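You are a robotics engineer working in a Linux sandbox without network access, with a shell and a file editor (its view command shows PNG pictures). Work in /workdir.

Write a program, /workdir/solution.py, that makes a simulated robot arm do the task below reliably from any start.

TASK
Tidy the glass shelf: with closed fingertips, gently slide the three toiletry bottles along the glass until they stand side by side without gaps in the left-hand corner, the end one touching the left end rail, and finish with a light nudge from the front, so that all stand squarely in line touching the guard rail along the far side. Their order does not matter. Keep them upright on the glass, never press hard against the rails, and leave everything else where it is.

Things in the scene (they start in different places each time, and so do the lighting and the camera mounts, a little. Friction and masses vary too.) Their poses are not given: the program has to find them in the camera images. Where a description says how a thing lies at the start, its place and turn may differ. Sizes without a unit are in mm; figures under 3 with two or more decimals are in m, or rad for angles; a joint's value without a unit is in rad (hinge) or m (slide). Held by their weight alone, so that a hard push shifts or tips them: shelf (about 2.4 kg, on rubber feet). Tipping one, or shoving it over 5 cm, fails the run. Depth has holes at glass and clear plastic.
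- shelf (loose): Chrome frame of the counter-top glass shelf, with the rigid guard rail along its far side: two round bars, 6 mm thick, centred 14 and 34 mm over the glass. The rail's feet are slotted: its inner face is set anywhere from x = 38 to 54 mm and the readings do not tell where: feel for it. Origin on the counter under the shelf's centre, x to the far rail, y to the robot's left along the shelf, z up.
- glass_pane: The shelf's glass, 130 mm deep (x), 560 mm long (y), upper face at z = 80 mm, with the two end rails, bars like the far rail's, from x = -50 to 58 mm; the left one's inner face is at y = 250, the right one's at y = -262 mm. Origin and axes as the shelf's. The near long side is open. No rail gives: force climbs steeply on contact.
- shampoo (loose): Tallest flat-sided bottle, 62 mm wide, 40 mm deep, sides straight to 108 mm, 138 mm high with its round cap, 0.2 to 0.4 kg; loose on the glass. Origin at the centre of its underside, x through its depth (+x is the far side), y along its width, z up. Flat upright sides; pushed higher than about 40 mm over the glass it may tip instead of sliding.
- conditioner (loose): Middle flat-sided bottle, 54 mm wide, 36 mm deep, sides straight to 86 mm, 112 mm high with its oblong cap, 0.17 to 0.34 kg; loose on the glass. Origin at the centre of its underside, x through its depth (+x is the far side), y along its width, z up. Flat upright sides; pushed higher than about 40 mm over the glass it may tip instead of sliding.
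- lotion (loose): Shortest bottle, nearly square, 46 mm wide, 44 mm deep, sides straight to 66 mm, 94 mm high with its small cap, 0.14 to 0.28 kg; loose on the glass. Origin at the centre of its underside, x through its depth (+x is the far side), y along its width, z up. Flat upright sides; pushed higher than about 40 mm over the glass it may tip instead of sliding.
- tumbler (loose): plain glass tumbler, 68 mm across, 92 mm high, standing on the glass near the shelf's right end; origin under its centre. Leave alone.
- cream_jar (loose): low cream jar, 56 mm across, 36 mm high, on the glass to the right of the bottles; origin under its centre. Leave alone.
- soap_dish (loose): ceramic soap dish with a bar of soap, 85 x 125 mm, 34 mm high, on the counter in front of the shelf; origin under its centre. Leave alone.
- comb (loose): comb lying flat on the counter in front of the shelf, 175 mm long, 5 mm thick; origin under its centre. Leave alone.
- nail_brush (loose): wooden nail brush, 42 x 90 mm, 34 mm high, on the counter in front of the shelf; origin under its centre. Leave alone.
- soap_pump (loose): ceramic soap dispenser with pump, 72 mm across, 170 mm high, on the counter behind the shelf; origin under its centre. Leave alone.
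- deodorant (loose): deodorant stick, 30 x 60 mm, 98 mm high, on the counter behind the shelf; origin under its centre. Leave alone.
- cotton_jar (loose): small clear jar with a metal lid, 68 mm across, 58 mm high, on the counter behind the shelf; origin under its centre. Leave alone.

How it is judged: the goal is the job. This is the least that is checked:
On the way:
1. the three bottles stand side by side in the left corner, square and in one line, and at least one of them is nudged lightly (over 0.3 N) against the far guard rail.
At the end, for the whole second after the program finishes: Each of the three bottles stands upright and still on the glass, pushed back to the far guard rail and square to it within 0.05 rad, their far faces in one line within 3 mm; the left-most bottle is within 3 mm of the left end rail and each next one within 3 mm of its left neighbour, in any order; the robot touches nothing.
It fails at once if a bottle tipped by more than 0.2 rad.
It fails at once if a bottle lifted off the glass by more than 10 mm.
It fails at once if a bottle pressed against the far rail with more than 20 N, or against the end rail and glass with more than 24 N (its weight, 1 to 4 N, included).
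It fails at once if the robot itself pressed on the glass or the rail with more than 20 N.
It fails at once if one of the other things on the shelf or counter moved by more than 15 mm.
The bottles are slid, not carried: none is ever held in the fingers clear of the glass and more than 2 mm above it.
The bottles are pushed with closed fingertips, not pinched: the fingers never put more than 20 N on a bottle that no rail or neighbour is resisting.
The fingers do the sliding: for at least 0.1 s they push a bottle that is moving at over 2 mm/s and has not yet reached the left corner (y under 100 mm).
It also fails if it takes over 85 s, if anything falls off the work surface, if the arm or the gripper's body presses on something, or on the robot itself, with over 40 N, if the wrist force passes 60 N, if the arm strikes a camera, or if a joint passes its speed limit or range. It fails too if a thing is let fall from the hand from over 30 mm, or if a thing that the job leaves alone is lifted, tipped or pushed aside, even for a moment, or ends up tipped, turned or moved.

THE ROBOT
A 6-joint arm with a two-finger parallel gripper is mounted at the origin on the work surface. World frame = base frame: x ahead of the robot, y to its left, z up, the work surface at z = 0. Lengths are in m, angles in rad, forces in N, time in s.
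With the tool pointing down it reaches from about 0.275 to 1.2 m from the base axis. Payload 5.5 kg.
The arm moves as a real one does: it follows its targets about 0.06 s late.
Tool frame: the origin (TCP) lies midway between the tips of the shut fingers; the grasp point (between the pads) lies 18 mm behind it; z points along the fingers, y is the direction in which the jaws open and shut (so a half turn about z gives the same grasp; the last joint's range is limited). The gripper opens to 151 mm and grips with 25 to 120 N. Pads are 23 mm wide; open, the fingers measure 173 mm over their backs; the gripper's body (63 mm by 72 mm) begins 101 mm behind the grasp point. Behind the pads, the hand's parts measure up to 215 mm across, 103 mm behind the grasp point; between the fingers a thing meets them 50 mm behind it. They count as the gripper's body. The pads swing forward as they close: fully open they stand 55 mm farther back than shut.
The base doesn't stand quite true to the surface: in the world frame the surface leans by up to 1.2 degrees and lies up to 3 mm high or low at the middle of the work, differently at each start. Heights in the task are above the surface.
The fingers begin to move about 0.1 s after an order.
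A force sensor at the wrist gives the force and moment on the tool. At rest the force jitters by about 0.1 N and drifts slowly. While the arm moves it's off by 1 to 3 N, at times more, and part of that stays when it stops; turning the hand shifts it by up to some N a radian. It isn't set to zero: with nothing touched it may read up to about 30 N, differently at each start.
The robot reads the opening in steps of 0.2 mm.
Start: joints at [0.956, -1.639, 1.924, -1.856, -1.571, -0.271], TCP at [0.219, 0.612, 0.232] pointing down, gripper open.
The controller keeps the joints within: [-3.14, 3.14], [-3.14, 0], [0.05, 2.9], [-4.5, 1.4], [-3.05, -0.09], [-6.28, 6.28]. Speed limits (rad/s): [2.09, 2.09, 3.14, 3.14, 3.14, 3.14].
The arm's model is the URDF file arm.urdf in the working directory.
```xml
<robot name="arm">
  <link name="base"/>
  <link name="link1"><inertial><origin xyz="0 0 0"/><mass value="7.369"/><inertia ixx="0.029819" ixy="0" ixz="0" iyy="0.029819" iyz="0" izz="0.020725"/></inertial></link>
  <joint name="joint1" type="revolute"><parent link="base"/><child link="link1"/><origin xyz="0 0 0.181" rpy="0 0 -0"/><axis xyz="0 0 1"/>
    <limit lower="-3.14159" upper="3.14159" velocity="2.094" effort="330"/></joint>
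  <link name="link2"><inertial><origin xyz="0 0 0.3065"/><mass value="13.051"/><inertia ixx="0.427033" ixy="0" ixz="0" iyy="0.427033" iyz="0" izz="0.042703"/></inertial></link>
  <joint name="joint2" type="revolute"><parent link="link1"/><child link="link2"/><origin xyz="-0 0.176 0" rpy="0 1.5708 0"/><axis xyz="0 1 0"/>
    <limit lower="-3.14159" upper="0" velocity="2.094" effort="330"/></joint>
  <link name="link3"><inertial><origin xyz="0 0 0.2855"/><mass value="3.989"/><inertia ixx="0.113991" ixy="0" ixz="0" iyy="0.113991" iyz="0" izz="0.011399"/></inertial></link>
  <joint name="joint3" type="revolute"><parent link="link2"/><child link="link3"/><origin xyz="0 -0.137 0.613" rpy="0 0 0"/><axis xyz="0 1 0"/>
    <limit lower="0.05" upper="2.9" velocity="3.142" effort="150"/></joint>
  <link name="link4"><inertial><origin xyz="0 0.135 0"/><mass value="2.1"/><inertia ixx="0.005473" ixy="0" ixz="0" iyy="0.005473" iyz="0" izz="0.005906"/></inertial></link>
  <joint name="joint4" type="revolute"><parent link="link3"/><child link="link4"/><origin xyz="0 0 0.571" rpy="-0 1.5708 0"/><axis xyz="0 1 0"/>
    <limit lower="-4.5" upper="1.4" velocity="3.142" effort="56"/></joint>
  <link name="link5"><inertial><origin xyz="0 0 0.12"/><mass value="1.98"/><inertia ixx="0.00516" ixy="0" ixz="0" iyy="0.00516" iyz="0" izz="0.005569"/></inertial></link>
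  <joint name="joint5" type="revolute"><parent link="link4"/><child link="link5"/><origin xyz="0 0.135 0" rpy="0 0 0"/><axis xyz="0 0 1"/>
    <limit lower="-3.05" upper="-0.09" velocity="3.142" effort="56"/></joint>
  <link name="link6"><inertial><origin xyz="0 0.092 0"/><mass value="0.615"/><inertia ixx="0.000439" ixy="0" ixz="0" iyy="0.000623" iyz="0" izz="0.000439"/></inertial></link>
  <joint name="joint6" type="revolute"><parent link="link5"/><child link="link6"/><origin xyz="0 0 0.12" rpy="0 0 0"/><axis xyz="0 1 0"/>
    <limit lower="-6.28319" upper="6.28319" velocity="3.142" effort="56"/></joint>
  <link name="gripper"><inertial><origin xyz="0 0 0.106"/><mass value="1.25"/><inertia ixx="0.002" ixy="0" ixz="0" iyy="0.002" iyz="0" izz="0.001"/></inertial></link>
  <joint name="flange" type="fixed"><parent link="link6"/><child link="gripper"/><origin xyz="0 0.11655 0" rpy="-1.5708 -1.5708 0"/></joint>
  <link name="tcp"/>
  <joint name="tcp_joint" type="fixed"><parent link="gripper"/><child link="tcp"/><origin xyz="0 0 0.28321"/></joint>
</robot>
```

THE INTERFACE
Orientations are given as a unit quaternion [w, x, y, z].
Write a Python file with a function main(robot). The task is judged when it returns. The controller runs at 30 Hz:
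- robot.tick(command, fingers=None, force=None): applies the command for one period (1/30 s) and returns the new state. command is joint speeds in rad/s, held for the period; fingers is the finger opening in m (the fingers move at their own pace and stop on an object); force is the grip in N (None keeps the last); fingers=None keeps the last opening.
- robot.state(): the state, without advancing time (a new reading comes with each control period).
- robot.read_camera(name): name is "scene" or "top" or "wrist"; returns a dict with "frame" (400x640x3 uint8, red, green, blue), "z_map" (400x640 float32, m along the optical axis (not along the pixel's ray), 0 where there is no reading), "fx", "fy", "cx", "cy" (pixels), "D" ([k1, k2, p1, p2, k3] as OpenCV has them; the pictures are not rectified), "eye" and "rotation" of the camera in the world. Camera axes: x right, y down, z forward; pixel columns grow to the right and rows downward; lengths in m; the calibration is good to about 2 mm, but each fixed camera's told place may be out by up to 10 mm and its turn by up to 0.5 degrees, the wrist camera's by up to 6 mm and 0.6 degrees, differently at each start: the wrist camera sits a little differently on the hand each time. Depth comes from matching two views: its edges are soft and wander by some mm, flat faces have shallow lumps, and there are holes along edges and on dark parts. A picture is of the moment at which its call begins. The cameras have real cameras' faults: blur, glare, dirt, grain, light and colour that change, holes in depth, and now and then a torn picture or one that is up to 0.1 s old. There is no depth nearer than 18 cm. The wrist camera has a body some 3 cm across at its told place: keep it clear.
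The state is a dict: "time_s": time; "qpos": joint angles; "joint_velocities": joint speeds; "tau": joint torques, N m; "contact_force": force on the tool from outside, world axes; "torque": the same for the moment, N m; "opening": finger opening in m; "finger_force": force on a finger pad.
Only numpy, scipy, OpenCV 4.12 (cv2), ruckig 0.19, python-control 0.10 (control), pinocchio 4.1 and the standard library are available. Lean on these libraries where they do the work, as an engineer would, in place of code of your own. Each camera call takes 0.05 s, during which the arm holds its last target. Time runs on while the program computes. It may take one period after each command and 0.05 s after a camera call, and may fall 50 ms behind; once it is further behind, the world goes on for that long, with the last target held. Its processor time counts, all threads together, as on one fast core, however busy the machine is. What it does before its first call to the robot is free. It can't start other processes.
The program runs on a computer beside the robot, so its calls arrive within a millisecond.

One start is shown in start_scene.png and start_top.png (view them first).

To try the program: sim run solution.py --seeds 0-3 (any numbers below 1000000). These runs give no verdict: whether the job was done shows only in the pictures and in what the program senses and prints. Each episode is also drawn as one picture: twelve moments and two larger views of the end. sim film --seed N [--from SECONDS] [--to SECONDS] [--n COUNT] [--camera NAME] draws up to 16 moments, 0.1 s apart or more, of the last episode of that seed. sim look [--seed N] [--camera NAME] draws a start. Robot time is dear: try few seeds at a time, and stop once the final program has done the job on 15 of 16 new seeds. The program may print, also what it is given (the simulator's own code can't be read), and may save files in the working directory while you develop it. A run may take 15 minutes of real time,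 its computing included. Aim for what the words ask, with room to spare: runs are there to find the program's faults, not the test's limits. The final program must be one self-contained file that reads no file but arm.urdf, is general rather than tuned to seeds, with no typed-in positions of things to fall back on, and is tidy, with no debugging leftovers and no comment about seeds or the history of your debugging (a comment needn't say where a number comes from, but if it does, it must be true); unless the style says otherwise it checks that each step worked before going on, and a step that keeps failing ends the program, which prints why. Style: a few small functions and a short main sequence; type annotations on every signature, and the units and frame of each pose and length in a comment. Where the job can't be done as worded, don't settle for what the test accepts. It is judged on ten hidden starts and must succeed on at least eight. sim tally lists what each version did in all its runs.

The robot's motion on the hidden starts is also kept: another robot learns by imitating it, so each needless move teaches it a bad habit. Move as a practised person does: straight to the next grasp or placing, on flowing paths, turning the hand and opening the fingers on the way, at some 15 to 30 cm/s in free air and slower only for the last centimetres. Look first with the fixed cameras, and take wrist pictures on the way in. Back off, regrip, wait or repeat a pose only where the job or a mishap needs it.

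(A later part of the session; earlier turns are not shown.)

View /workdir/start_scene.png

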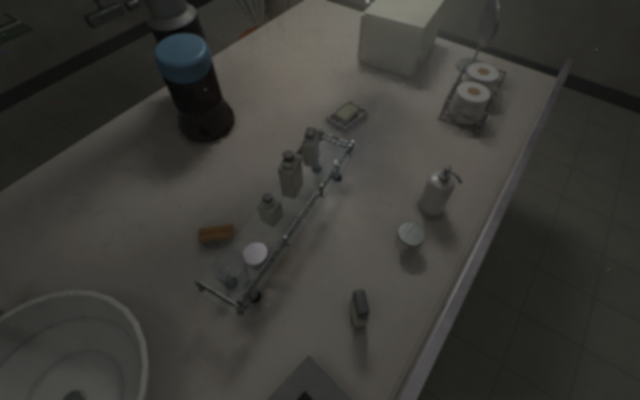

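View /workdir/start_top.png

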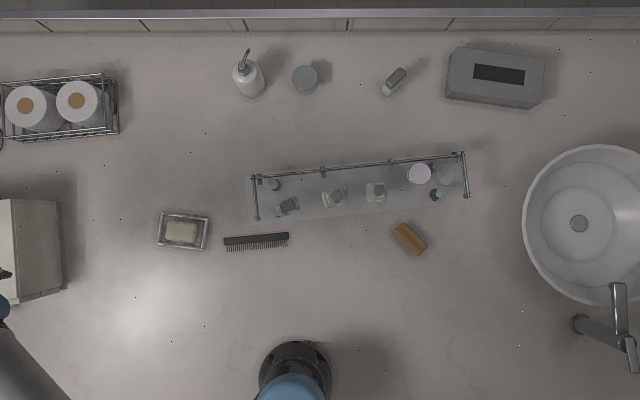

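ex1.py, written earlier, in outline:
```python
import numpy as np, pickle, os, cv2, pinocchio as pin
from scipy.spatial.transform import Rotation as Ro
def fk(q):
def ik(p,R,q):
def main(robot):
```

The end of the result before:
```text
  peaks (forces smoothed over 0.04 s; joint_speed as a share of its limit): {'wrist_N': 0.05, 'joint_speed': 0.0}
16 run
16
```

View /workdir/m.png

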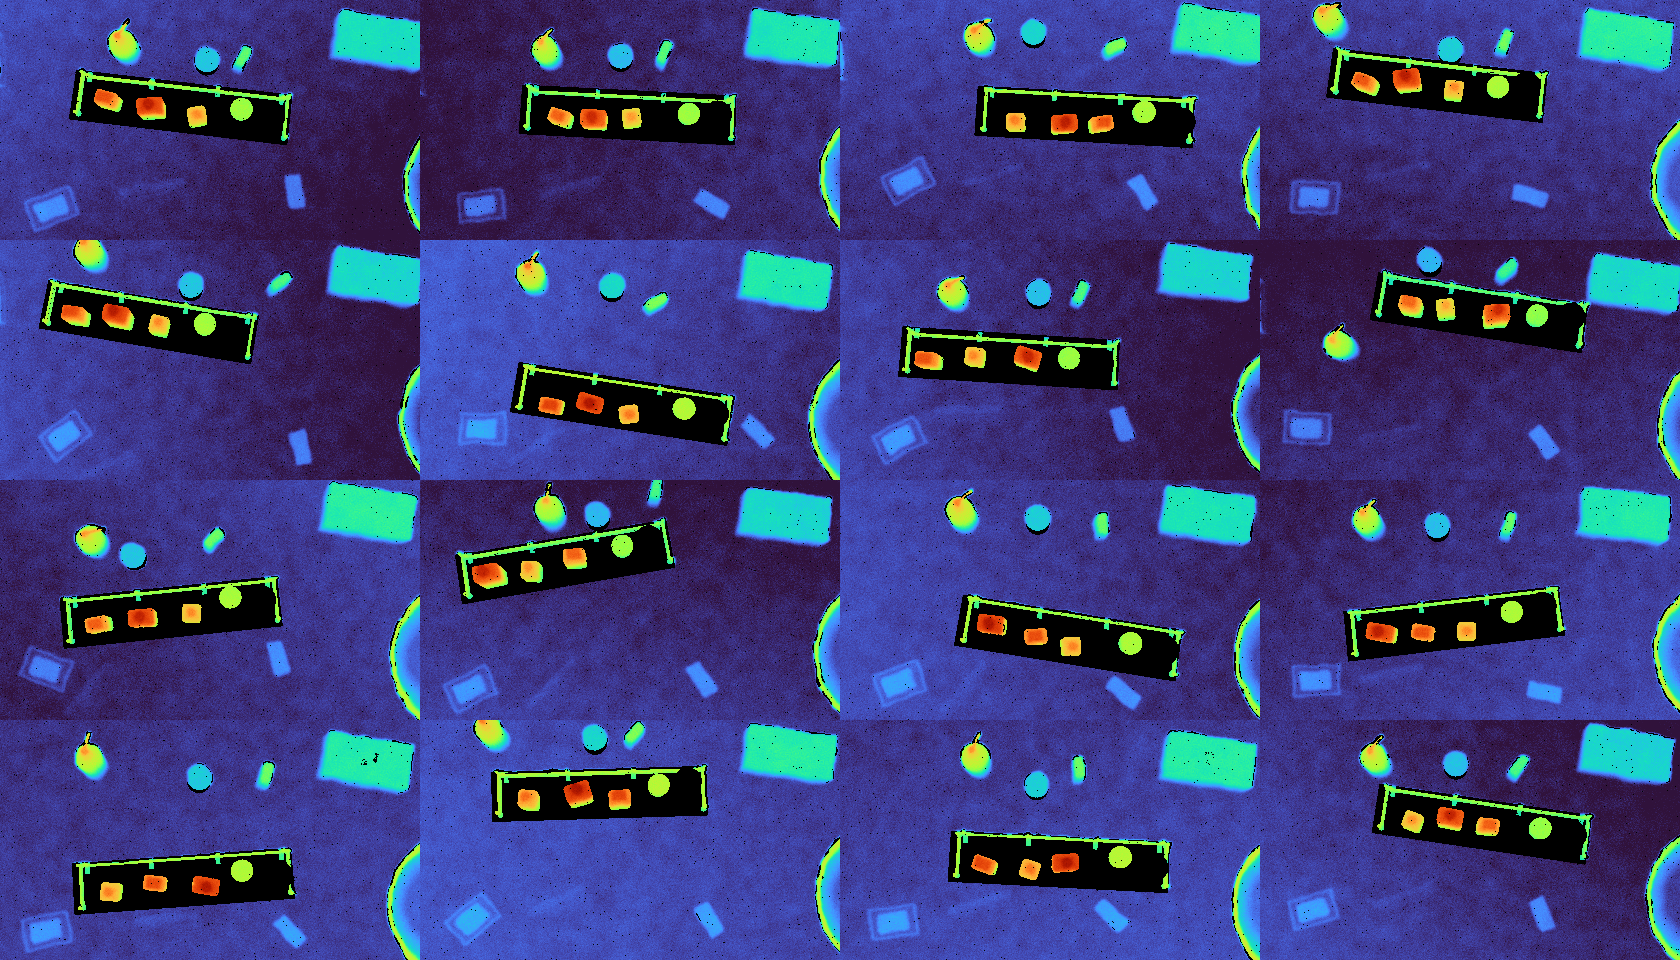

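```bash
cd /workdir; cat > p1.py <<'E'
from __future__ import annotations
from dataclasses import dataclass
from typing import Any
import cv2, numpy as np, pinocchio as pin
from scipy.spatial.transform import Rotation
Array=np.ndarray
class StepFailed(Exception): pass
GLASS_HEIGHT = 0.080
BAR_RADIUS = 0.003
RAIL_TOP = 0.037
SIZES = {"lotion": (0.046, 0.044, 0.094), "conditioner": (0.054, 0.036, 0.112), "shampoo": (0.062, 0.040, 0.138)}
@dataclass
class Bottle:
    name:str; width:float; depth:float; height:float; x:float; y:float; yaw:float

def point_cloud(shot):
    rows, cols = np.nonzero(shot["z_map"] > 0)
    matrix = np.array([[shot["fx"], 0, shot["cx"]], [0, shot["fy"], shot["cy"]], [0, 0, 1]])
    pixels = np.column_stack([cols, rows]).astype(np.float32)
    rays = cv2.undistortPoints(pixels[:, None], matrix, shot["D"])[:, 0]
    local = np.column_stack([rays, np.ones(len(rays))]) * shot["z_map"][rows, cols, None]
    return Rotation.from_quat(shot["rotation"], scalar_first=True).apply(local) + shot["eye"]
def into(frame, points): return (points - frame.translation) @ frame.rotation
def inside(points, low, high): return points[np.all((points > low) & (points < high), axis=1)]
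def turned(yaw, origin): return pin.SE3(pin.rpy.rpyToMatrix(0, 0, yaw), np.array(origin, float))
def find_counter(points):
    near = inside(points[::7], (0.2, -0.45, -0.035), (0.8, 0.45, 0.035))
    design = np.column_stack([near[:, :2], np.ones(len(near))])
    keep = np.ones(len(near), bool)
    for band in (0.010, 0.005, 0.005):
        plane = np.linalg.lstsq(design[keep], near[keep, 2], rcond=None)[0]
        keep = np.abs(design @ plane - near[:, 2]) < band
    return pin.SE3(pin.rpy.rpyToMatrix(plane[1], -plane[0], 0), np.array([0, 0, plane[2]]))
def find_glass(shot, counter):
    holes = cv2.morphologyEx((shot["z_map"] == 0).astype(np.uint8), cv2.MORPH_OPEN, np.ones((3, 3)))
    holes = cv2.morphologyEx(holes, cv2.MORPH_CLOSE, np.ones((5, 5)))
    outline = max(cv2.findContours(holes, cv2.RETR_EXTERNAL, cv2.CHAIN_APPROX_NONE)[0], key=cv2.contourArea)
    unit = np.zeros_like(shot["z_map"]); unit[outline[:,0,1], outline[:,0,0]] = 1
    eye = into(counter, shot["eye"])
    rays = into(counter, point_cloud({**shot, "z_map": unit})) - eye
    edge = eye + rays * (GLASS_HEIGHT - eye[2]) / rays[:, 2:]
    return edge
if __name__=='__main__':
    import glob,pickle
    ims=[]
    for f in sorted(glob.glob('tops/*')):
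        s=pickle.load(open(f,'rb')); P=point_cloud(s); C=find_counter(P); e=find_glass(s,C)
        (cx,cy),(a,b),ang=cv2.minAreaRect(e[:,:2].astype(np.float32))
        yaw=(np.radians(ang)+np.pi/4)%(np.pi/2)-np.pi/4
        G=C*turned(yaw,(cx,cy,.08)); Q=inside(into(G,P),(-.08,-.3,-.03),(.08,.3,.16))
        r=inside(Q,(.02,-.1,.025),(.07,.2,.042)); l=inside(Q,(-.04,.235,.02),(.03,.28,.045))
        j=inside(Q,(-.06,-.22,.028),(.035,-.02,.042));b_=inside(Q,(-.07,-.2,.06),(.06,.25,.16))
        print('%.3f %.3f yaw %.2f size %.3f %.3f'%(cx,cy,yaw,min(a,b),max(a,b)),'tilt',np.round(np.degrees(pin.rpy.matrixToRpy(C.rotation)[:2]),2),'z %.4f'%(G.translation[2]-.08),'rail',np.round(np.median(r,0)*1e3,1),np.round(np.median(l,0)*1e3,1),'right edge %.3f'%np.percentile(b_[:,1],.5))
        im=np.zeros((160,600,3),np.uint8); Q=Q[np.argsort(Q[:,2])]
        col=cv2.applyColorMap((np.clip((Q[:,2]+.03)/.18,0,1)*255).astype(np.uint8)[:,None],cv2.COLORMAP_TURBO)[:,0]
        for p,c in zip(Q,col): cv2.circle(im,(int(300-p[1]*1e3),int(80-p[0]*1e3)),1,c.tolist(),-1)
        ims.append(im)
    ims+= [ims[0]*0]*2
    cv2.imwrite('m.png',np.vstack([np.hstack(ims[i:i+3]) for i in range(0,18,3)]))
E
python3 p1.py
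```

View /workdir/m.png

```text
0.586 -0.003 yaw -0.09 size 0.130 0.560 tilt [ 0.88 -0.81] z 0.0000 rail [46.5 62.5 32.4] [ -7.  253.6  29.8] right edge -0.069
0.563 -0.076 yaw -0.06 size 0.130 0.559 tilt [-0.43 -0.14] z -0.0044 rail [42.4 53.2 33.2] [ -7.9 251.7  31.8] right edge -0.033
0.550 -0.172 yaw -0.03 size 0.130 0.564 tilt [ 0.01 -0.99] z 0.0028 rail [50.5 42.6 31.5] [ -4.6 255.2  30.1] right edge -0.059
0.648 -0.012 yaw -0.11 size 0.134 0.557 tilt [-0.26 -0.97] z 0.0022 rail [45.7 62.5 31.7] [ -4.9 251.1  30.5] right edge -0.066
0.638 0.086 yaw -0.15 size 0.125 0.559 tilt [1.09 0.1 ] z 0.0018 rail [54.1 32.9 30.8] [ -8.9 254.2  29.8] right edge -0.054
0.452 -0.082 yaw -0.14 size 0.130 0.559 tilt [ 0.89 -0.35] z 0.0064 rail [50.2 56.7 33. ] [ -5.4 252.5  28.6] right edge -0.040
0.552 0.003 yaw -0.08 size 0.130 0.558 tilt [1.   0.08] z -0.0006 rail [41.7 52.1 32.1] [ -2.9 251.7  30. ] right edge -0.077
0.683 -0.105 yaw -0.15 size 0.131 0.559 tilt [-0.12  0.88] z -0.0073 rail [51.5 35.2 27.6] [ -4.8 252.6  29.9] right edge -0.075
0.502 0.004 yaw 0.13 size 0.130 0.560 tilt [-0.48 -0.45] z -0.0004 rail [51.3 59.5 32.6] [ -2.8 254.1  29. ] right edge -0.074
0.662 0.084 yaw 0.15 size 0.146 0.558 tilt [0.39 1.11] z -0.0034 rail [39.3 47.4 31.6] [ -6.9 251.9  31.6] right edge -0.056
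0.465 -0.148 yaw -0.17 size 0.133 0.560 tilt [0.76 0.15] z 0.0032 rail [52.4 42.4 31.2] [ -4.1 252.4  32.3] right edge -0.028
0.509 -0.052 yaw 0.09 size 0.131 0.558 tilt [-0.46  0.67] z 0.0022 rail [51.6 27.5 31.7] [ -8.  253.4  26.9] right edge -0.050
0.450 -0.047 yaw 0.09 size 0.130 0.559 tilt [-0.14  0.45] z 0.0047 rail [54.4 40.6 32.1] [ -3.  252.9  29.8] right edge -0.080
0.681 -0.009 yaw 0.02 size 0.133 0.556 tilt [0.38 0.32] z 0.0092 rail [47.7 29.2 30.7] [ -4.3 251.9  30. ] right edge -0.078
0.500 -0.130 yaw -0.06 size 0.128 0.558 tilt [-0.2   0.74] z 0.0076 rail [59.8 50.2 29. ] [ -5.1 250.7  31. ] right edge -0.041
0.577 -0.135 yaw -0.12 size 0.130 0.559 tilt [0.8  0.89] z -0.0025 rail [49.6 36.  31.9] [ -6.2 251.2  31. ] right edge -0.037
```

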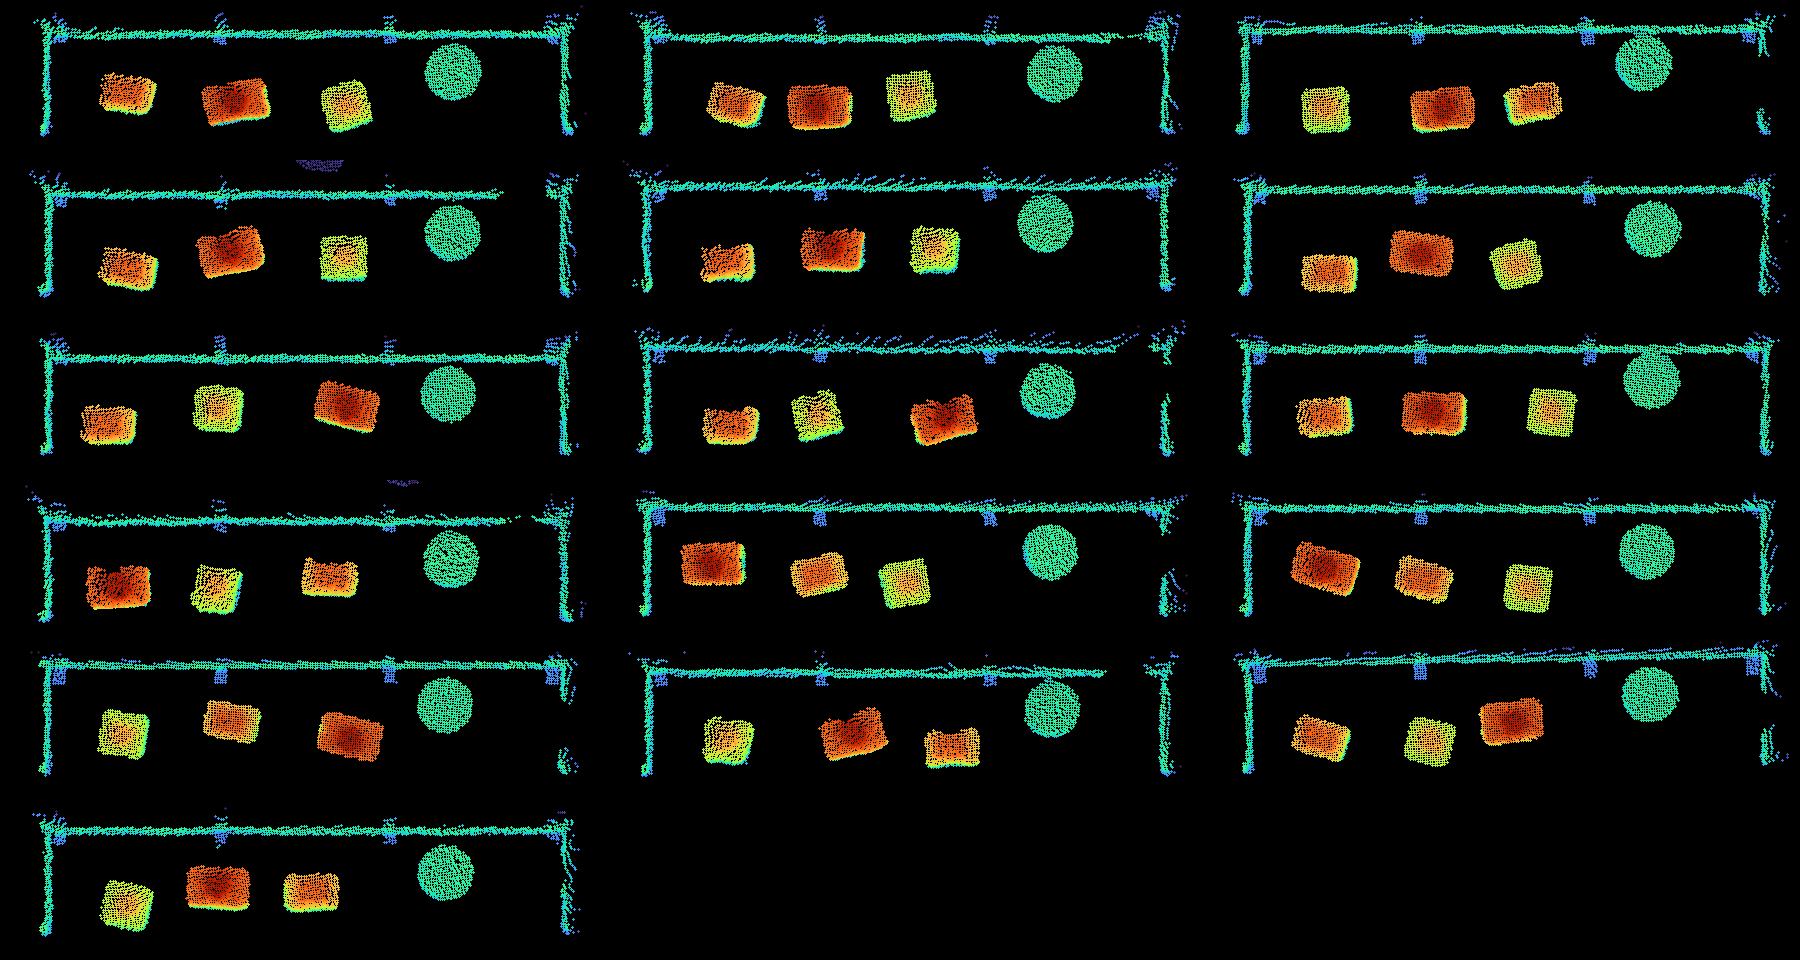

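```bash
cd /workdir; cat > solution.py <<'E'
"""Slide three bottles into the left corner of a glass shelf with closed fingertips.

Each bottle is pushed back until the far rail squares it, the row is slid along that rail
into the corner, and each bottle gets a last nudge from the front.

Units are m, rad, N and s. Frames:
  world   the robot's base.
  corner  origin on the glass where the inner faces of the far and the left rail meet;
          x to the far side, y to the left, z up. The bottles stand at x < 0, y < 0.
  tool    origin at the TCP, z along the fingers, x towards the wrist camera.
A "hand pose" is [x, y, z, roll, pitch, yaw]: the TCP in the corner frame, and the hand's turn
about that frame's axes from pointing straight down with its camera on the far side.
"""
from __future__ import annotations

from collections import deque
from dataclasses import dataclass
from typing import Any, Callable, Iterator, TypeVar

import cv2
import numpy as np
import pinocchio as pin
from ruckig import InputParameter, OutputParameter, Result, Ruckig, Synchronization
from scipy.spatial.transform import Rotation

Array = np.ndarray
Shot = dict[str, Any]
T = TypeVar("T")

PERIOD = 1 / 30  # s
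TRIES = 3
X, Y = 0, 1

# Shelf and bottles, m.
GLASS_HEIGHT = 0.080  # over the counter
GLASS_SIZE = (0.130, 0.560)  # along x and y
RAIL_FROM_CENTRE = (0.046, 0.250)  # mid-range x of the far rail, y of the left rail
BAR_RADIUS = 0.003
RAIL_TOP = 0.037  # over the glass
BOTTLE_SIZES = {  # width, depth, height; shortest first
    "lotion": (0.046, 0.044, 0.094),
    "conditioner": (0.054, 0.036, 0.112),
    "shampoo": (0.062, 0.040, 0.138),
}

# Hand. It leans away from the bottle so that only an edge of the shut fingertips touches.
TIP_HALF = (0.0115, 0.0105)  # m, half size of the shut fingertips along tool x and y
POINT_DOWN = np.diag([1.0, -1.0, -1.0])
FRONT_LEAN = (0.0, -0.32, 0.0)  # rad: roll, pitch, yaw
SIDE_LEAN = (0.45, -0.20, 0.0)
FRONT_REACH = TIP_HALF[X] * np.cos(FRONT_LEAN[1])  # m, from the TCP to the pushing edge along x
SIDE_REACH = TIP_HALF[Y] * np.cos(SIDE_LEAN[0])  # m, likewise along y
FRONT_HEIGHT = 0.020  # m, TCP over the glass; the pushing edge is between the rail's bars
SIDE_HEIGHT = 0.027  # m, TCP over the glass; high enough to fit in beside the cream jar
LOOK_HEIGHT = 0.170  # m, TCP over the glass for wrist pictures

# Motion and touch.
FREE_SPEED = 0.28  # m/s
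SLIDE_SPEED = 0.06  # m/s
FEEL_SPEED = 0.005  # m/s
TOUCH_FORCE = 5.0  # N
BUMP_FORCE = 12.0  # N


class StepFailed(Exception):
    """A step did not work; the message says why."""


@dataclass
class Bottle:
    name: str
    width: float  # m
    depth: float  # m
    height: float  # m
    y: float  # m, centre, corner frame
    front: float  # m, x of its nearest point, corner frame


# ---------------------------------------------------------------- seeing

def point_cloud(shot: Shot, step: int = 1) -> Array:
    """World points (m) of every step-th row and column of a depth picture."""
    rows, cols = step * np.array(np.nonzero(shot["z_map"][::step, ::step]))
    if len(rows) == 0:
        raise StepFailed("the picture has no depth")
    matrix = np.array([[shot["fx"], 0, shot["cx"]], [0, shot["fy"], shot["cy"]], [0, 0, 1]])
    pixels = np.column_stack([cols, rows]).astype(np.float32)
    rays = cv2.undistortPoints(pixels[:, None], matrix, shot["D"])[:, 0]
    local = np.column_stack([rays, np.ones(len(rays))]) * shot["z_map"][rows, cols, None]
    return Rotation.from_quat(np.roll(shot["rotation"], -1)).apply(local) + shot["eye"]


def into(frame: pin.SE3, points: Array) -> Array:
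    """World points (m) expressed in the frame."""
    return (points - frame.translation) @ frame.rotation


def inside(points: Array, low: tuple, high: tuple, what: str, least: int = 20) -> Array:
    """The points in a box (m, in the points' frame) in which `what` should be seen."""
    found = points[np.all((points > low) & (points < high), axis=1)]
    if len(found) < least:
        raise StepFailed(f"cannot see the {what}")
    return found


def moved(frame: pin.SE3, shift: tuple | Array, yaw: float = 0.0) -> pin.SE3:
    """The frame shifted (m) along its own axes, then turned (rad) about its z."""
    return frame * pin.SE3(pin.rpy.rpyToMatrix(0, 0, yaw), np.array(shift, float))


def fit_linear(inputs: Array, values: Array, band: float) -> Array:
    """Slopes and offset of a linear fit that ends up ignoring values more than band (m) off."""
    design = np.column_stack([inputs, np.ones(len(values))])
    keep = np.ones(len(values), bool)
    for width in (3 * band, 2 * band, band, band):
        fit = np.linalg.lstsq(design[keep], values[keep], rcond=None)[0]
        keep = np.abs(design @ fit - values) < width
    return fit


def find_counter(points: Array) -> pin.SE3:
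    """World pose of a frame that lies in the counter's surface, from world points."""
    low = inside(points[::7], (0.2, -0.45, -0.035), (0.8, 0.45, 0.035), "counter")
    slope_x, slope_y, height = fit_linear(low[:, :2], low[:, 2], 0.005)
    return pin.SE3(pin.rpy.rpyToMatrix(slope_y, -slope_x, 0), np.array([0, 0, height]))


def find_glass(shot: Shot, counter: pin.SE3) -> pin.SE3:
    """World pose of the centre of the glass's upper face: a hole in the depth of its size."""
    holes = cv2.morphologyEx((shot["z_map"] == 0).astype(np.uint8), cv2.MORPH_OPEN, np.ones((3, 3)))
    holes = cv2.morphologyEx(holes, cv2.MORPH_CLOSE, np.ones((5, 5)))
    outlines = cv2.findContours(holes, cv2.RETR_EXTERNAL, cv2.CHAIN_APPROX_NONE)[0]
    eye = into(counter, shot["eye"])
    for outline in sorted(outlines, key=cv2.contourArea, reverse=True)[:3]:
        unit_depth = np.zeros_like(shot["z_map"])
        unit_depth[outline[:, 0, 1], outline[:, 0, 0]] = 1
        rays = into(counter, point_cloud({**shot, "z_map": unit_depth})) - eye
        edge = eye + rays * (GLASS_HEIGHT - eye[2]) / rays[:, 2:]
        centre, size, degrees = cv2.minAreaRect(edge[:, :2].astype(np.float32))
        if np.allclose(sorted(size), GLASS_SIZE, atol=0.03):
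            yaw = (np.radians(degrees) + np.pi / 4) % (np.pi / 2) - np.pi / 4
            return moved(counter, (*centre, GLASS_HEIGHT), yaw)
    raise StepFailed("cannot see the glass")


def find_corner(points: Array, guess: pin.SE3) -> pin.SE3:
    """World pose of the corner frame, from the rails' upper bars in world points near a guess."""
    far = inside(into(guess, points), (-0.016, -0.45, 0.026), (0.026, -0.03, 0.045), "far rail")
    slope, offset = fit_linear(far[:, Y], far[:, X], 0.004)
    along = moved(guess, (offset - BAR_RADIUS, 0, 0), -np.arctan(slope))
    left = inside(into(along, points), (-0.08, -0.015, 0.026), (-0.015, 0.025, 0.045), "left rail")
    return moved(along, (0, np.median(left[:, Y]) - BAR_RADIUS, 0))


def find_bottles(points: Array) -> list[Bottle]:
    """The bottles from left to right, from points in the corner frame; height tells them apart."""
    low, cell = (-0.125, -0.40, 0.055), 0.003  # m
    tall = inside(points, low, (-0.003, -0.003, 0.16), "bottles")
    cells = ((tall[:, :2] - low[:2]) / cell).astype(int)
    grid = np.zeros(cells.max(axis=0) + 1, np.uint8)
    grid[tuple(cells.T)] = 1
    labels = cv2.connectedComponents(grid)[1][tuple(cells.T)]
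    blobs = [tall[labels == label] for label in np.flatnonzero(np.bincount(labels) > 120)]
    if len(blobs) != len(BOTTLE_SIZES):
        raise StepFailed(f"see {len(blobs)} bottles")
    blobs.sort(key=lambda blob: np.percentile(blob[:, 2], 95))
    bottles = []
    for blob, (name, (width, depth, height)) in zip(blobs, BOTTLE_SIZES.items()):
        centre, size, _ = cv2.minAreaRect(blob[:, :2].astype(np.float32))
        if not np.allclose([*sorted(size), blob[:, 2].max()], (depth, width, height), atol=0.014):
            raise StepFailed(f"the {name} does not look its size")
        bottles.append(Bottle(name, width, depth, height, centre[Y], blob[:, X].min()))
    return sorted(bottles, key=lambda bottle: -bottle.y)


def survey(shot: Shot) -> tuple[pin.SE3, list[Bottle]]:
    """The corner frame's world pose and the bottles, from the top camera."""
    points = point_cloud(shot)
    glass = find_glass(shot, find_counter(points))
    corner = find_corner(points, moved(glass, (*RAIL_FROM_CENTRE, 0)))
    return corner, find_bottles(into(corner, points))


def wrist_points(shot: Shot, tool: pin.SE3) -> Array:
    """World points of a wrist picture, shifted so that the shut fingertips are at the TCP."""
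    points = point_cloud(shot, 2)
    try:
        tip = inside(into(tool, points), (-0.005, -0.025, -0.028), (0.025, 0.025, 0.015), "tips", 60)
    except StepFailed:
        return points
    face = tip[np.abs(tip[:, X] - np.median(tip[:, X])) < 0.002]
    error = (np.median(face[:, X]) - TIP_HALF[X], np.percentile(face[:, Y], (5, 95)).mean(),
             np.percentile(face[:, 2], 97))
    print("tip", np.round(np.array(error) * 1e3, 1), len(face))
    return points - tool.rotation @ error


def corner_error(points: Array) -> Array:
    """Where the rails' corner is (m), from close-up points in a corner frame that is a little off."""
    far = inside(points, (-0.025, -0.16, 0.015), (0.03, -0.04, 0.055), "far rail", 60)
    left = inside(points, (-0.075, -0.022, 0.015), (-0.03, 0.03, 0.055), "left rail", 30)
    top = np.percentile(left[:, 2], 80)
    far, left = (bar[np.abs(bar[:, 2] - top) < 0.006] for bar in (far, left))
    return np.array([np.median(far[:, X]) - BAR_RADIUS, np.median(left[:, Y]) - BAR_RADIUS, top - RAIL_TOP])


def look(robot: Any, camera: str, read: Callable[[Shot], T]) -> T:
    """What `read` makes of the camera's picture; a faulty picture is taken again."""
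    for _ in range(2 * TRIES):
        try:
            return read(robot.read_camera(camera))
        except StepFailed as failure:
            reason = failure
    raise StepFailed(f"{camera} camera: {reason}")


# ---------------------------------------------------------------- moving

class Hand:
    """Moves the shut fingertips along jerk-limited paths given as hand poses."""

    def __init__(self, robot: Any, model: pin.Model, corner: pin.SE3) -> None:
        self.robot, self.model, self.data = robot, model, model.createData()
        self.tcp = model.getFrameId("tcp")
        self.state = robot.state()
        self.joints = np.array(self.state["qpos"])  # rad, as last commanded
        self.rest_force = np.array(self.state["contact_force"])  # N, world
        self.planner, self.plan, self.sample = Ruckig(6, PERIOD), InputParameter(6), OutputParameter(6)
        self.plan.max_acceleration = [0.8] * 3 + [3.0] * 3
        self.plan.max_jerk = [8.0] * 3 + [25.0] * 3
        self.set_corner(corner)

    def set_corner(self, corner: pin.SE3) -> None:
        """Adopt a world pose of the corner frame, while standing still."""
        self.corner = corner
        tool = corner.actInv(self.tool(self.joints))
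        self.plan.current_position = [*tool.translation, *pin.rpy.matrixToRpy(tool.rotation @ POINT_DOWN)]

    def tool(self, joints: Array) -> pin.SE3:
        """World pose of the tool frame at these joint angles."""
        pin.framesForwardKinematics(self.model, self.data, joints)
        return self.data.oMf[self.tcp].copy()

    def pose(self) -> Array:
        """The hand pose last commanded."""
        return np.array(self.plan.current_position)

    def position(self) -> Array:
        """The measured TCP (m, corner frame)."""
        return into(self.corner, self.tool(self.state["qpos"]).translation)

    def force(self) -> Array:
        """Force on the tool (N, corner frame), less what the sensor reads untouched."""
        return (self.state["contact_force"] - self.rest_force) @ self.corner.rotation

    def command(self, pose: Array) -> None:
        """Go to a nearby hand pose in one period."""
        goal = self.corner * pin.SE3(pin.rpy.rpyToMatrix(pose[3:]) @ POINT_DOWN, pose[:3])
        joints = self.joints.copy()
        for _ in range(3):
            error = pin.log6(self.tool(joints).actInv(goal)).vector
            joints += np.linalg.solve(pin.computeFrameJacobian(self.model, self.data, joints, self.tcp), error)
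        speeds = (joints - self.joints) / PERIOD
        speeds /= max(1.0, np.max(np.abs(speeds) / self.model.velocityLimit) / 0.8)
        self.joints = self.joints + speeds * PERIOD
        self.state = self.robot.tick(speeds, fingers=0.0, force=40.0)

    def steps(self, target: Array, speeds: Array, end_speeds: Array) -> Iterator[None]:
        """Head for a hand pose, yielding after each period; speeds in m/s along the corner's axes."""
        from_rest = not np.any(np.abs(self.plan.current_velocity) > 1e-6)
        self.plan.synchronization = Synchronization.Phase if from_rest else Synchronization.No
        self.plan.target_position = list(target)
        self.plan.target_velocity = [*end_speeds, 0, 0, 0]
        self.plan.max_velocity = [*speeds, 1.0, 1.0, 1.0]
        result = Result.Working
        while result == Result.Working:
            result = self.planner.update(self.plan, self.sample)
            self.sample.pass_to_input(self.plan)
            self.command(self.pose())
            yield

    def halt(self) -> None:
        self.plan.current_velocity = self.plan.current_acceleration = [0.0] * 6

    def move(self, position: tuple | Array, lean: tuple | Array, blend: float = 0.0) -> None:
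        """Move through free air; return `blend` (m) short of the goal to flow into the next move."""
        target = np.array([*position, *lean])
        for _ in self.steps(target, np.full(3, FREE_SPEED), np.zeros(3)):
            gap = target - self.pose()
            if np.linalg.norm(gap[:3]) < blend and np.abs(gap[3:]).max() < 0.05:
                return

    def settle(self) -> None:
        """Let the arm catch up with its target, and zero the force reading."""
        for _ in range(4):
            self.command(self.pose())
        self.rest_force = np.array(self.state["contact_force"])

    def push(self, axis: int, stop: float, doubt: float) -> float:
        """Push along a corner axis until a rail resists; return where the TCP was then (m).

        The rail is expected to stop the TCP within `doubt` (m) of `stop` (m, corner frame).
        """
        target, unit = np.array(self.plan.target_position), np.eye(3)[axis]
        legs = [(stop - doubt, SLIDE_SPEED, FEEL_SPEED), (stop + doubt + 0.005, FEEL_SPEED, 0.0)]
        for end, speed, end_speed in legs:
            target[axis] = end
            for _ in self.steps(target, np.where(unit, speed, FREE_SPEED), unit * end_speed):
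                if -self.force()[axis] > TOUCH_FORCE + (4 if end_speed else 0) + 2 * axis:
                    self.halt()
                    print("touch", axis, round((self.position()[axis] - stop) * 1e3, 2), self.state["time_s"], np.round(self.force(), 1))
                    return self.position()[axis]
        raise StepFailed("felt no rail")


# ---------------------------------------------------------------- the job

def view_corner(hand: Hand, bottle: Bottle) -> Array:
    """Points (corner frame) of a wrist picture taken above the front of this bottle."""
    hand.move((bottle.front - 0.03, bottle.y, LOOK_HEIGHT), FRONT_LEAN)
    hand.settle()


def push_back(hand: Hand, bottle: Bottle, rail: float, doubt: float, gap: float) -> float:
    """Push a bottle against the far rail, expected at x = rail; return the x at which it was felt."""
    start = bottle.front - FRONT_REACH - gap
    here = hand.pose()
    if here[2] < 0.1:
        hand.move((min(start, here[X] - gap), *here[1:3]), here[3:], blend=gap / 2)
    hand.move((min(start, hand.plan.target_position[X]) if here[2] < 0.1 else start, bottle.y, FRONT_HEIGHT), FRONT_LEAN, blend=gap)
    reach = FRONT_REACH + bottle.depth
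    felt = hand.push(X, rail - reach, doubt) + reach
    bottle.front = felt - bottle.depth
    return felt


def slide_row(hand: Hand, bottles: list[Bottle]) -> float:
    last = bottles[-1]
    beside = last.y - last.width / 2 - SIDE_REACH - 0.008
    front = last.front - FRONT_REACH - 0.012
    hand.move((front, *hand.pose()[1:3]), FRONT_LEAN, blend=0.006)
    hand.move((front, beside, SIDE_HEIGHT), SIDE_LEAN, blend=0.004)
    hand.move((last.front + last.depth - 0.021, beside, SIDE_HEIGHT), SIDE_LEAN, blend=0.004)
    reach = SIDE_REACH + sum(bottle.width for bottle in bottles)
    edge = felt = hand.push(Y, -reach, 0.010) + reach
    for bottle in bottles:
        bottle.y = edge - bottle.width / 2
        edge -= bottle.width
    x, y, z = hand.pose()[:3]
    hand.move((x, y - 0.008, z), SIDE_LEAN, blend=0.004)
    return felt


def main(robot: Any) -> None:
    model = pin.buildModelFromUrdf("arm.urdf")
    try:
        corner, bottles = look(robot, "top", survey)
        print(bottles)
        hand = Hand(robot, model, corner)
        view_corner(hand, bottles[0])
        error = look(robot, "wrist", lambda shot: corner_error(into(corner, wrist_points(shot, hand.tool(hand.joints)))))
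        print("corner", np.round(error * 1e3, 1))
        hand.set_corner(moved(corner, error))
        rail, doubt = 0.0, 0.018
        for bottle in bottles:
            rail, doubt = push_back(hand, bottle, rail, doubt, 0.014), 0.005
            print(bottle.name, "rail", round(rail * 1e3, 1))
        print("left", slide_row(hand, bottles))
        for bottle in reversed(bottles):
            rail = push_back(hand, bottle, rail, 0.004, 0.014)
            print(bottle.name, "rail", round(rail * 1e3, 1))
        hand.move((hand.pose()[X] - 0.02, *hand.pose()[1:3]), FRONT_LEAN, blend=0.012)
        view_corner(hand, bottles[1])
        robot.hand = hand
    except StepFailed as failure:
        print(f"Stopped: {failure}")
E
cat > wrap.py <<'E'

_main = main
class _Spy:
    def __init__(s, r): s.r=r; s.log=[]; s.shots=[]
    def state(s): return s.r.state()
    def tick(s, c, **k):
        st=s.r.tick(c, **k); s.log.append((np.array(c), st)); return st
    def read_camera(s, n):
        c=s.r.read_camera(n); s.shots.append((n,c,s.r.state())); return c
_set=Hand.set_corner; _corners=[]
def _sc(self,c): _corners.append(c.homogeneous.copy()); _set(self,c)
Hand.set_corner=_sc
def main(robot):
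    import pickle, os
    spy=_Spy(robot)
    try: _main(spy)
    finally:
        for _ in range(4): robot.tick(np.zeros(6))
        for _ in range(2): spy.read_camera('wrist')
        os.makedirs('logs',exist_ok=True)
        name='logs/%.5f.pkl'%spy.shots[0][1]['eye'][0]; print(name)
        pickle.dump(dict(log=spy.log,shots=spy.shots,corners=_corners),open(name,'wb'))
E
python3 -c "
from solution import *
import glob,pickle,time
for f in sorted(glob.glob('tops/*')):
    t=time.time(); c,b=survey(pickle.load(open(f,'rb'))); print('%.2f'%(time.time()-t),np.round(c.translation,3),[(x.name[:3],round(x.y*1e3),round(x.front*1e3)) for x in b])
" && cat solution.py wrap.py > dev.py && sim run dev.py --seeds 0
```

```text
0.16 [0.65  0.242 0.085] [('con', -79, -75), ('sha', -187, -87), ('lot', -297, -91)]
0.09 [0.616 0.172 0.074] [('con', -84, -85), ('sha', -170, -88), ('lot', -260, -79)]
0.09 [0.604 0.079 0.084] [('lot', -79, -98), ('sha', -195, -98), ('con', -286, -91)]
0.08 [0.718 0.231 0.082] [('con', -76, -92), ('sha', -179, -80), ('lot', -293, -81)]
0.10 [0.728 0.325 0.086] [('con', -78, -93), ('sha', -184, -81), ('lot', -285, -81)]
0.09 [0.533 0.158 0.091] [('con', -79, -99), ('sha', -172, -83), ('lot', -267, -96)]
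0.09 [0.611 0.247 0.084] [('con', -57, -83), ('lot', -167, -70), ('sha', -296, -70)]
0.09 [0.77  0.135 0.071] [('con', -81, -93), ('lot', -167, -87), ('sha', -294, -93)]
0.10 [0.517 0.26  0.078] [('con', -75, -85), ('sha', -185, -82), ('lot', -304, -83)]
0.09 [0.661 0.335 0.078] [('sha', -67, -85), ('lot', -164, -88), ('con', -280, -72)]
0.09 [0.557 0.089 0.086] [('sha', -63, -75), ('con', -170, -86), ('lot', -256, -96)]
0.09 [0.536 0.203 0.08 ] [('sha', -76, -84), ('con', -174, -91), ('lot', -279, -100)]
0.08 [0.477 0.207 0.084] [('lot', -73, -89), ('con', -182, -74), ('sha', -300, -92)]
0.09 [0.722 0.241 0.091] [('lot', -77, -87), ('sha', -202, -84), ('con', -302, -90)]
0.09 [0.576 0.113 0.086] [('con', -70, -99), ('lot', -179, -99), ('sha', -261, -76)]
0.09 [0.656 0.105 0.08 ] [('lot', -75, -94), ('sha', -167, -76), ('con', -260, -77)]
seed 0: ran (29.5 s, 0.1 s of it while the program computed)
  peaks (forces smoothed over 0.04 s; joint_speed as a share of its limit): {'wrist_N': 8.94, 'joint_speed': 0.47}
  printed:
    [Bottle(name='shampoo', width=0.062, depth=0.04, height=0.138, y=-0.06262031942605972, front=np.float64(-0.07489017623958308)), Bottle(name='conditioner', width=0.054, depth=0.036, height=0.112, y=-0.1699250489473343, front=np.float64(-0.08565318187452511)), Bottle(name='lotion', width=0.046, depth=0.044, height=0.094, y=-0.2559414803981781, front=np.float64(-0.09643058721684182))]
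    tip [-2.9  0.7 -5.9] 206
    corner [-7.6 -1.4 -4.3]
    touch 0 0.95 8.0 [-5.6 -0.4  3. ]
    shampoo rail 0.9
    touch 0 1.1 11.6 [-5.6 -0.4  2.6]
    conditioner rail 2.0
    touch 0 0.92 15.2 [-5.6 -1.1  2.4]
    lotion rail 3.0
    touch 1 -0.05 20.7667 [-3.3 -7.9  0.5]
    left -5.003528274699631e-05
    touch 0 -1.24 23.0 [-5.5  0.3  3.6]
    lotion rail 1.7
    touch 0 -0.52 24.8333 [-5.3  0.4  3.2]
    conditioner rail 1.2
    touch 0 -0.59 26.6333 [-5.3 -0.1  3. ]
    shampoo rail 0.6
    logs/0.42123.pkl
seed 0 drawn, picture: /workdir/pics/film_19_0.png
1 run
```

View /workdir/pics/film_19_0.png

```bash
cd /workdir; python3 -c "import matplotlib" ; cat > an.py <<'E'
import sys,pickle,numpy as np,cv2,pinocchio as pin
from solution import *
from ex1 import fk
def load(f):
    d=pickle.load(open(f,'rb')); C=pin.SE3(d['corners'][-1]); d['C']=C
    d['t']=np.array([s['time_s'] for _,s in d['log']])
    d['p']=np.array([into(C,fk(s['qpos'])[0]) for _,s in d['log']])
    F=np.array([s['contact_force'] for _,s in d['log']])@C.rotation; d['F']=F-F[0]
    return d
def plot(t,ys,lo,hi,step,W=1800,H=300):
    im=np.full((H,W,3),255,np.uint8); X=lambda t:(t/T*W).astype(int); T=t[-1]
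    for k in np.arange(lo,hi,step):
        y=int(H-(k-lo)/(hi-lo)*H); cv2.line(im,(0,y),(W,y),(220,220,220)); cv2.putText(im,'%g'%k,(0,y),0,.4,(0,0,0))
    for k in range(int(T)+1): cv2.line(im,(int(k/T*W),0),(int(k/T*W),H),(220,220,220)); cv2.putText(im,str(k),(int(k/T*W),10),0,.4,(0,0,0))
    for y,c in zip(ys.T,((0,0,255),(0,160,0),(255,0,0))): cv2.polylines(im,[np.c_[X(t),(H-(y-lo)/(hi-lo)*H).astype(int)].astype(np.int32)],False,c,1,cv2.LINE_AA)
    return im
if __name__=='__main__':
    d=load(sys.argv[1]); t,p=d['t'],d['p']
    v=np.gradient(p,t,axis=0)
    xy=np.full((400,1800,3),255,np.uint8)
    for a in p: cv2.circle(xy,(int(100-a[1]*2800),int(10-a[0]*2800)),2,(0,0,0) if a[2]<.04 else (0,0,255),-1)
    w=[c['frame'][...,::-1] for n,c,_ in d['shots'] if n=='wrist']
    xy[:,-640:]=w[-1]
    cv2.imwrite('m.png',np.vstack([plot(t,d['F'],-12,6,2),plot(t,v*1e3,-300,300,50),xy]))
E
python3 an.py logs/0.42123.pkl; python3 -c "
from an import *
d=load('logs/0.42123.pkl')
for a,b in ((7.5,8.3),(20.2,21.1)):
  for t,p,F in zip(d['t'],d['p'],d['F']):
    if a<t<b: print('%.2f'%t,np.round(p*1e3,2),np.round(F,1))"
```

View /workdir/m.png

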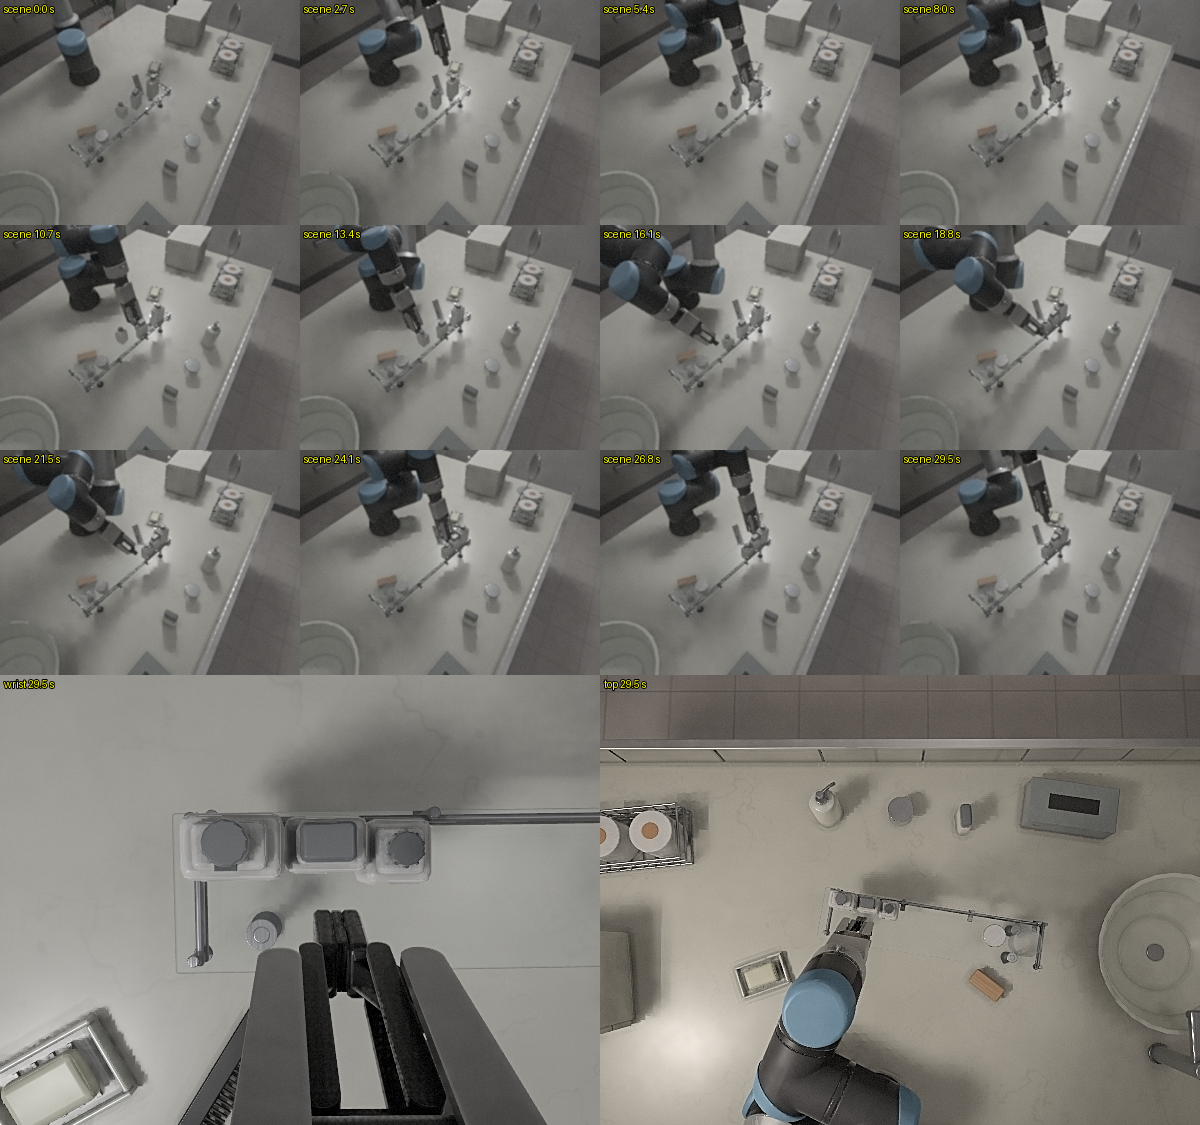

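```text
7.53 [-52.16 -62.61  19.92] [ 0.1 -0.3 -0.3]
7.57 [-51.99 -62.61  19.92] [ 0.1 -0.3 -0.3]
7.60 [-51.82 -62.61  19.92] [ 0.2 -0.4 -0.4]
7.63 [-51.66 -62.61  19.92] [ 0.1 -0.4 -0.3]
7.67 [-51.49 -62.61  19.92] [ 0.  -0.3 -0.6]
7.70 [-51.32 -62.61  19.92] [ 0.1 -0.2 -0.4]
7.73 [-51.16 -62.61  19.92] [ 0.1 -0.  -0.3]
7.77 [-50.99 -62.61  19.92] [ 0.2 -0.2 -0.4]
7.80 [-50.82 -62.61  19.92] [ 0.3  0.  -0.3]
7.83 [-50.66 -62.61  19.91] [ 0.2 -0.2 -0.2]
7.87 [-50.5  -62.61  19.91] [-0.2 -0.5  0. ]
7.90 [-50.35 -62.63  19.89] [-0.6 -0.5  0.2]
7.93 [-50.2  -62.64  19.88] [-1.2 -0.4  0.5]
7.97 [-50.08 -62.64  19.85] [-3.  -1.   1.4]
8.00 [-49.97 -62.65  19.8 ] [-5.  -1.   2.8]
8.03 [-49.87 -62.65  19.77] [-6.4 -1.1  4. ]
8.07 [-49.87 -62.65  19.76] [-6.1 -0.7  4.1]
8.10 [-50.04 -62.7   19.85] [-2.3 -0.6  2.4]
8.13 [-50.59 -62.67  19.92] [ 1.7 -0.7 -0.1]
8.17 [-51.77 -62.68  20.03] [ 1.4 -0.7  0.3]
8.20 [-53.84 -62.69  20.07] [ 1.3 -0.5  0.4]
8.23 [-56.81 -62.69  20.08] [ 1.7 -0.8  1. ]
8.27 [-60.74 -62.68  20.  ] [ 2.3 -0.7 -0.2]
20.23 [ -18.14 -173.72   26.93] [-1.2 -2.1 -0.1]
20.27 [ -18.14 -173.55   26.93] [-1.  -2.2  0.1]
20.30 [ -18.13 -173.38   26.93] [-1.  -2.   0.2]
20.33 [ -18.13 -173.22   26.93] [-0.9 -2.1  0.1]
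20.37 [ -18.13 -173.05   26.93] [-1.  -2.5  0.2]
20.40 [ -18.13 -172.88   26.94] [-1.  -2.3  0.2]
20.43 [ -18.13 -172.72   26.93] [-0.8 -2.2  0.1]
20.47 [ -18.14 -172.55   26.93] [-0.9 -2.4 -0. ]
20.50 [ -18.13 -172.38   26.93] [-0.8 -2.3 -0.1]
20.53 [ -18.14 -172.21   26.93] [-0.7 -2.3  0. ]
20.57 [ -18.13 -172.05   26.93] [-0.6 -2.2 -0.1]
20.60 [ -18.13 -171.91   26.93] [-0.8 -3.5  0.3]
20.63 [ -18.12 -171.82   26.95] [-1.3 -4.5  0.2]
20.67 [ -18.11 -171.73   26.96] [-1.5 -5.2  0.2]
20.70 [ -18.1  -171.65   26.97] [-1.8 -6.4  0.1]
20.73 [ -18.09 -171.58   26.98] [-2.4 -7.3  0.1]
20.77 [ -18.08 -171.5    26.99] [-2.7 -8.5  0.2]
20.80 [ -18.08 -171.45   26.99] [-2.7 -9.3  0.3]
20.83 [ -18.07 -171.5    27.  ] [-2.7 -8.8  0.3]
20.87 [ -18.08 -171.71   27.  ] [-2.1 -6.1 -0.3]
20.90 [ -18.16 -172.09   26.96] [-1.1 -1.9 -1.1]
20.93 [ -18.14 -172.86   26.96] [ 0.3 -0.1 -0.5]
20.97 [ -18.1  -174.11   26.98] [ 1.2 -0.6 -0.5]
21.00 [ -18.12 -175.59   27.  ] [ 0.3 -1.1  0.2]
21.03 [ -18.34 -176.94   27.02] [ 0.9 -1.2 -0. ]
21.07 [ -18.97 -177.89   27.05] [ 1.9 -2.1  0.2]
```

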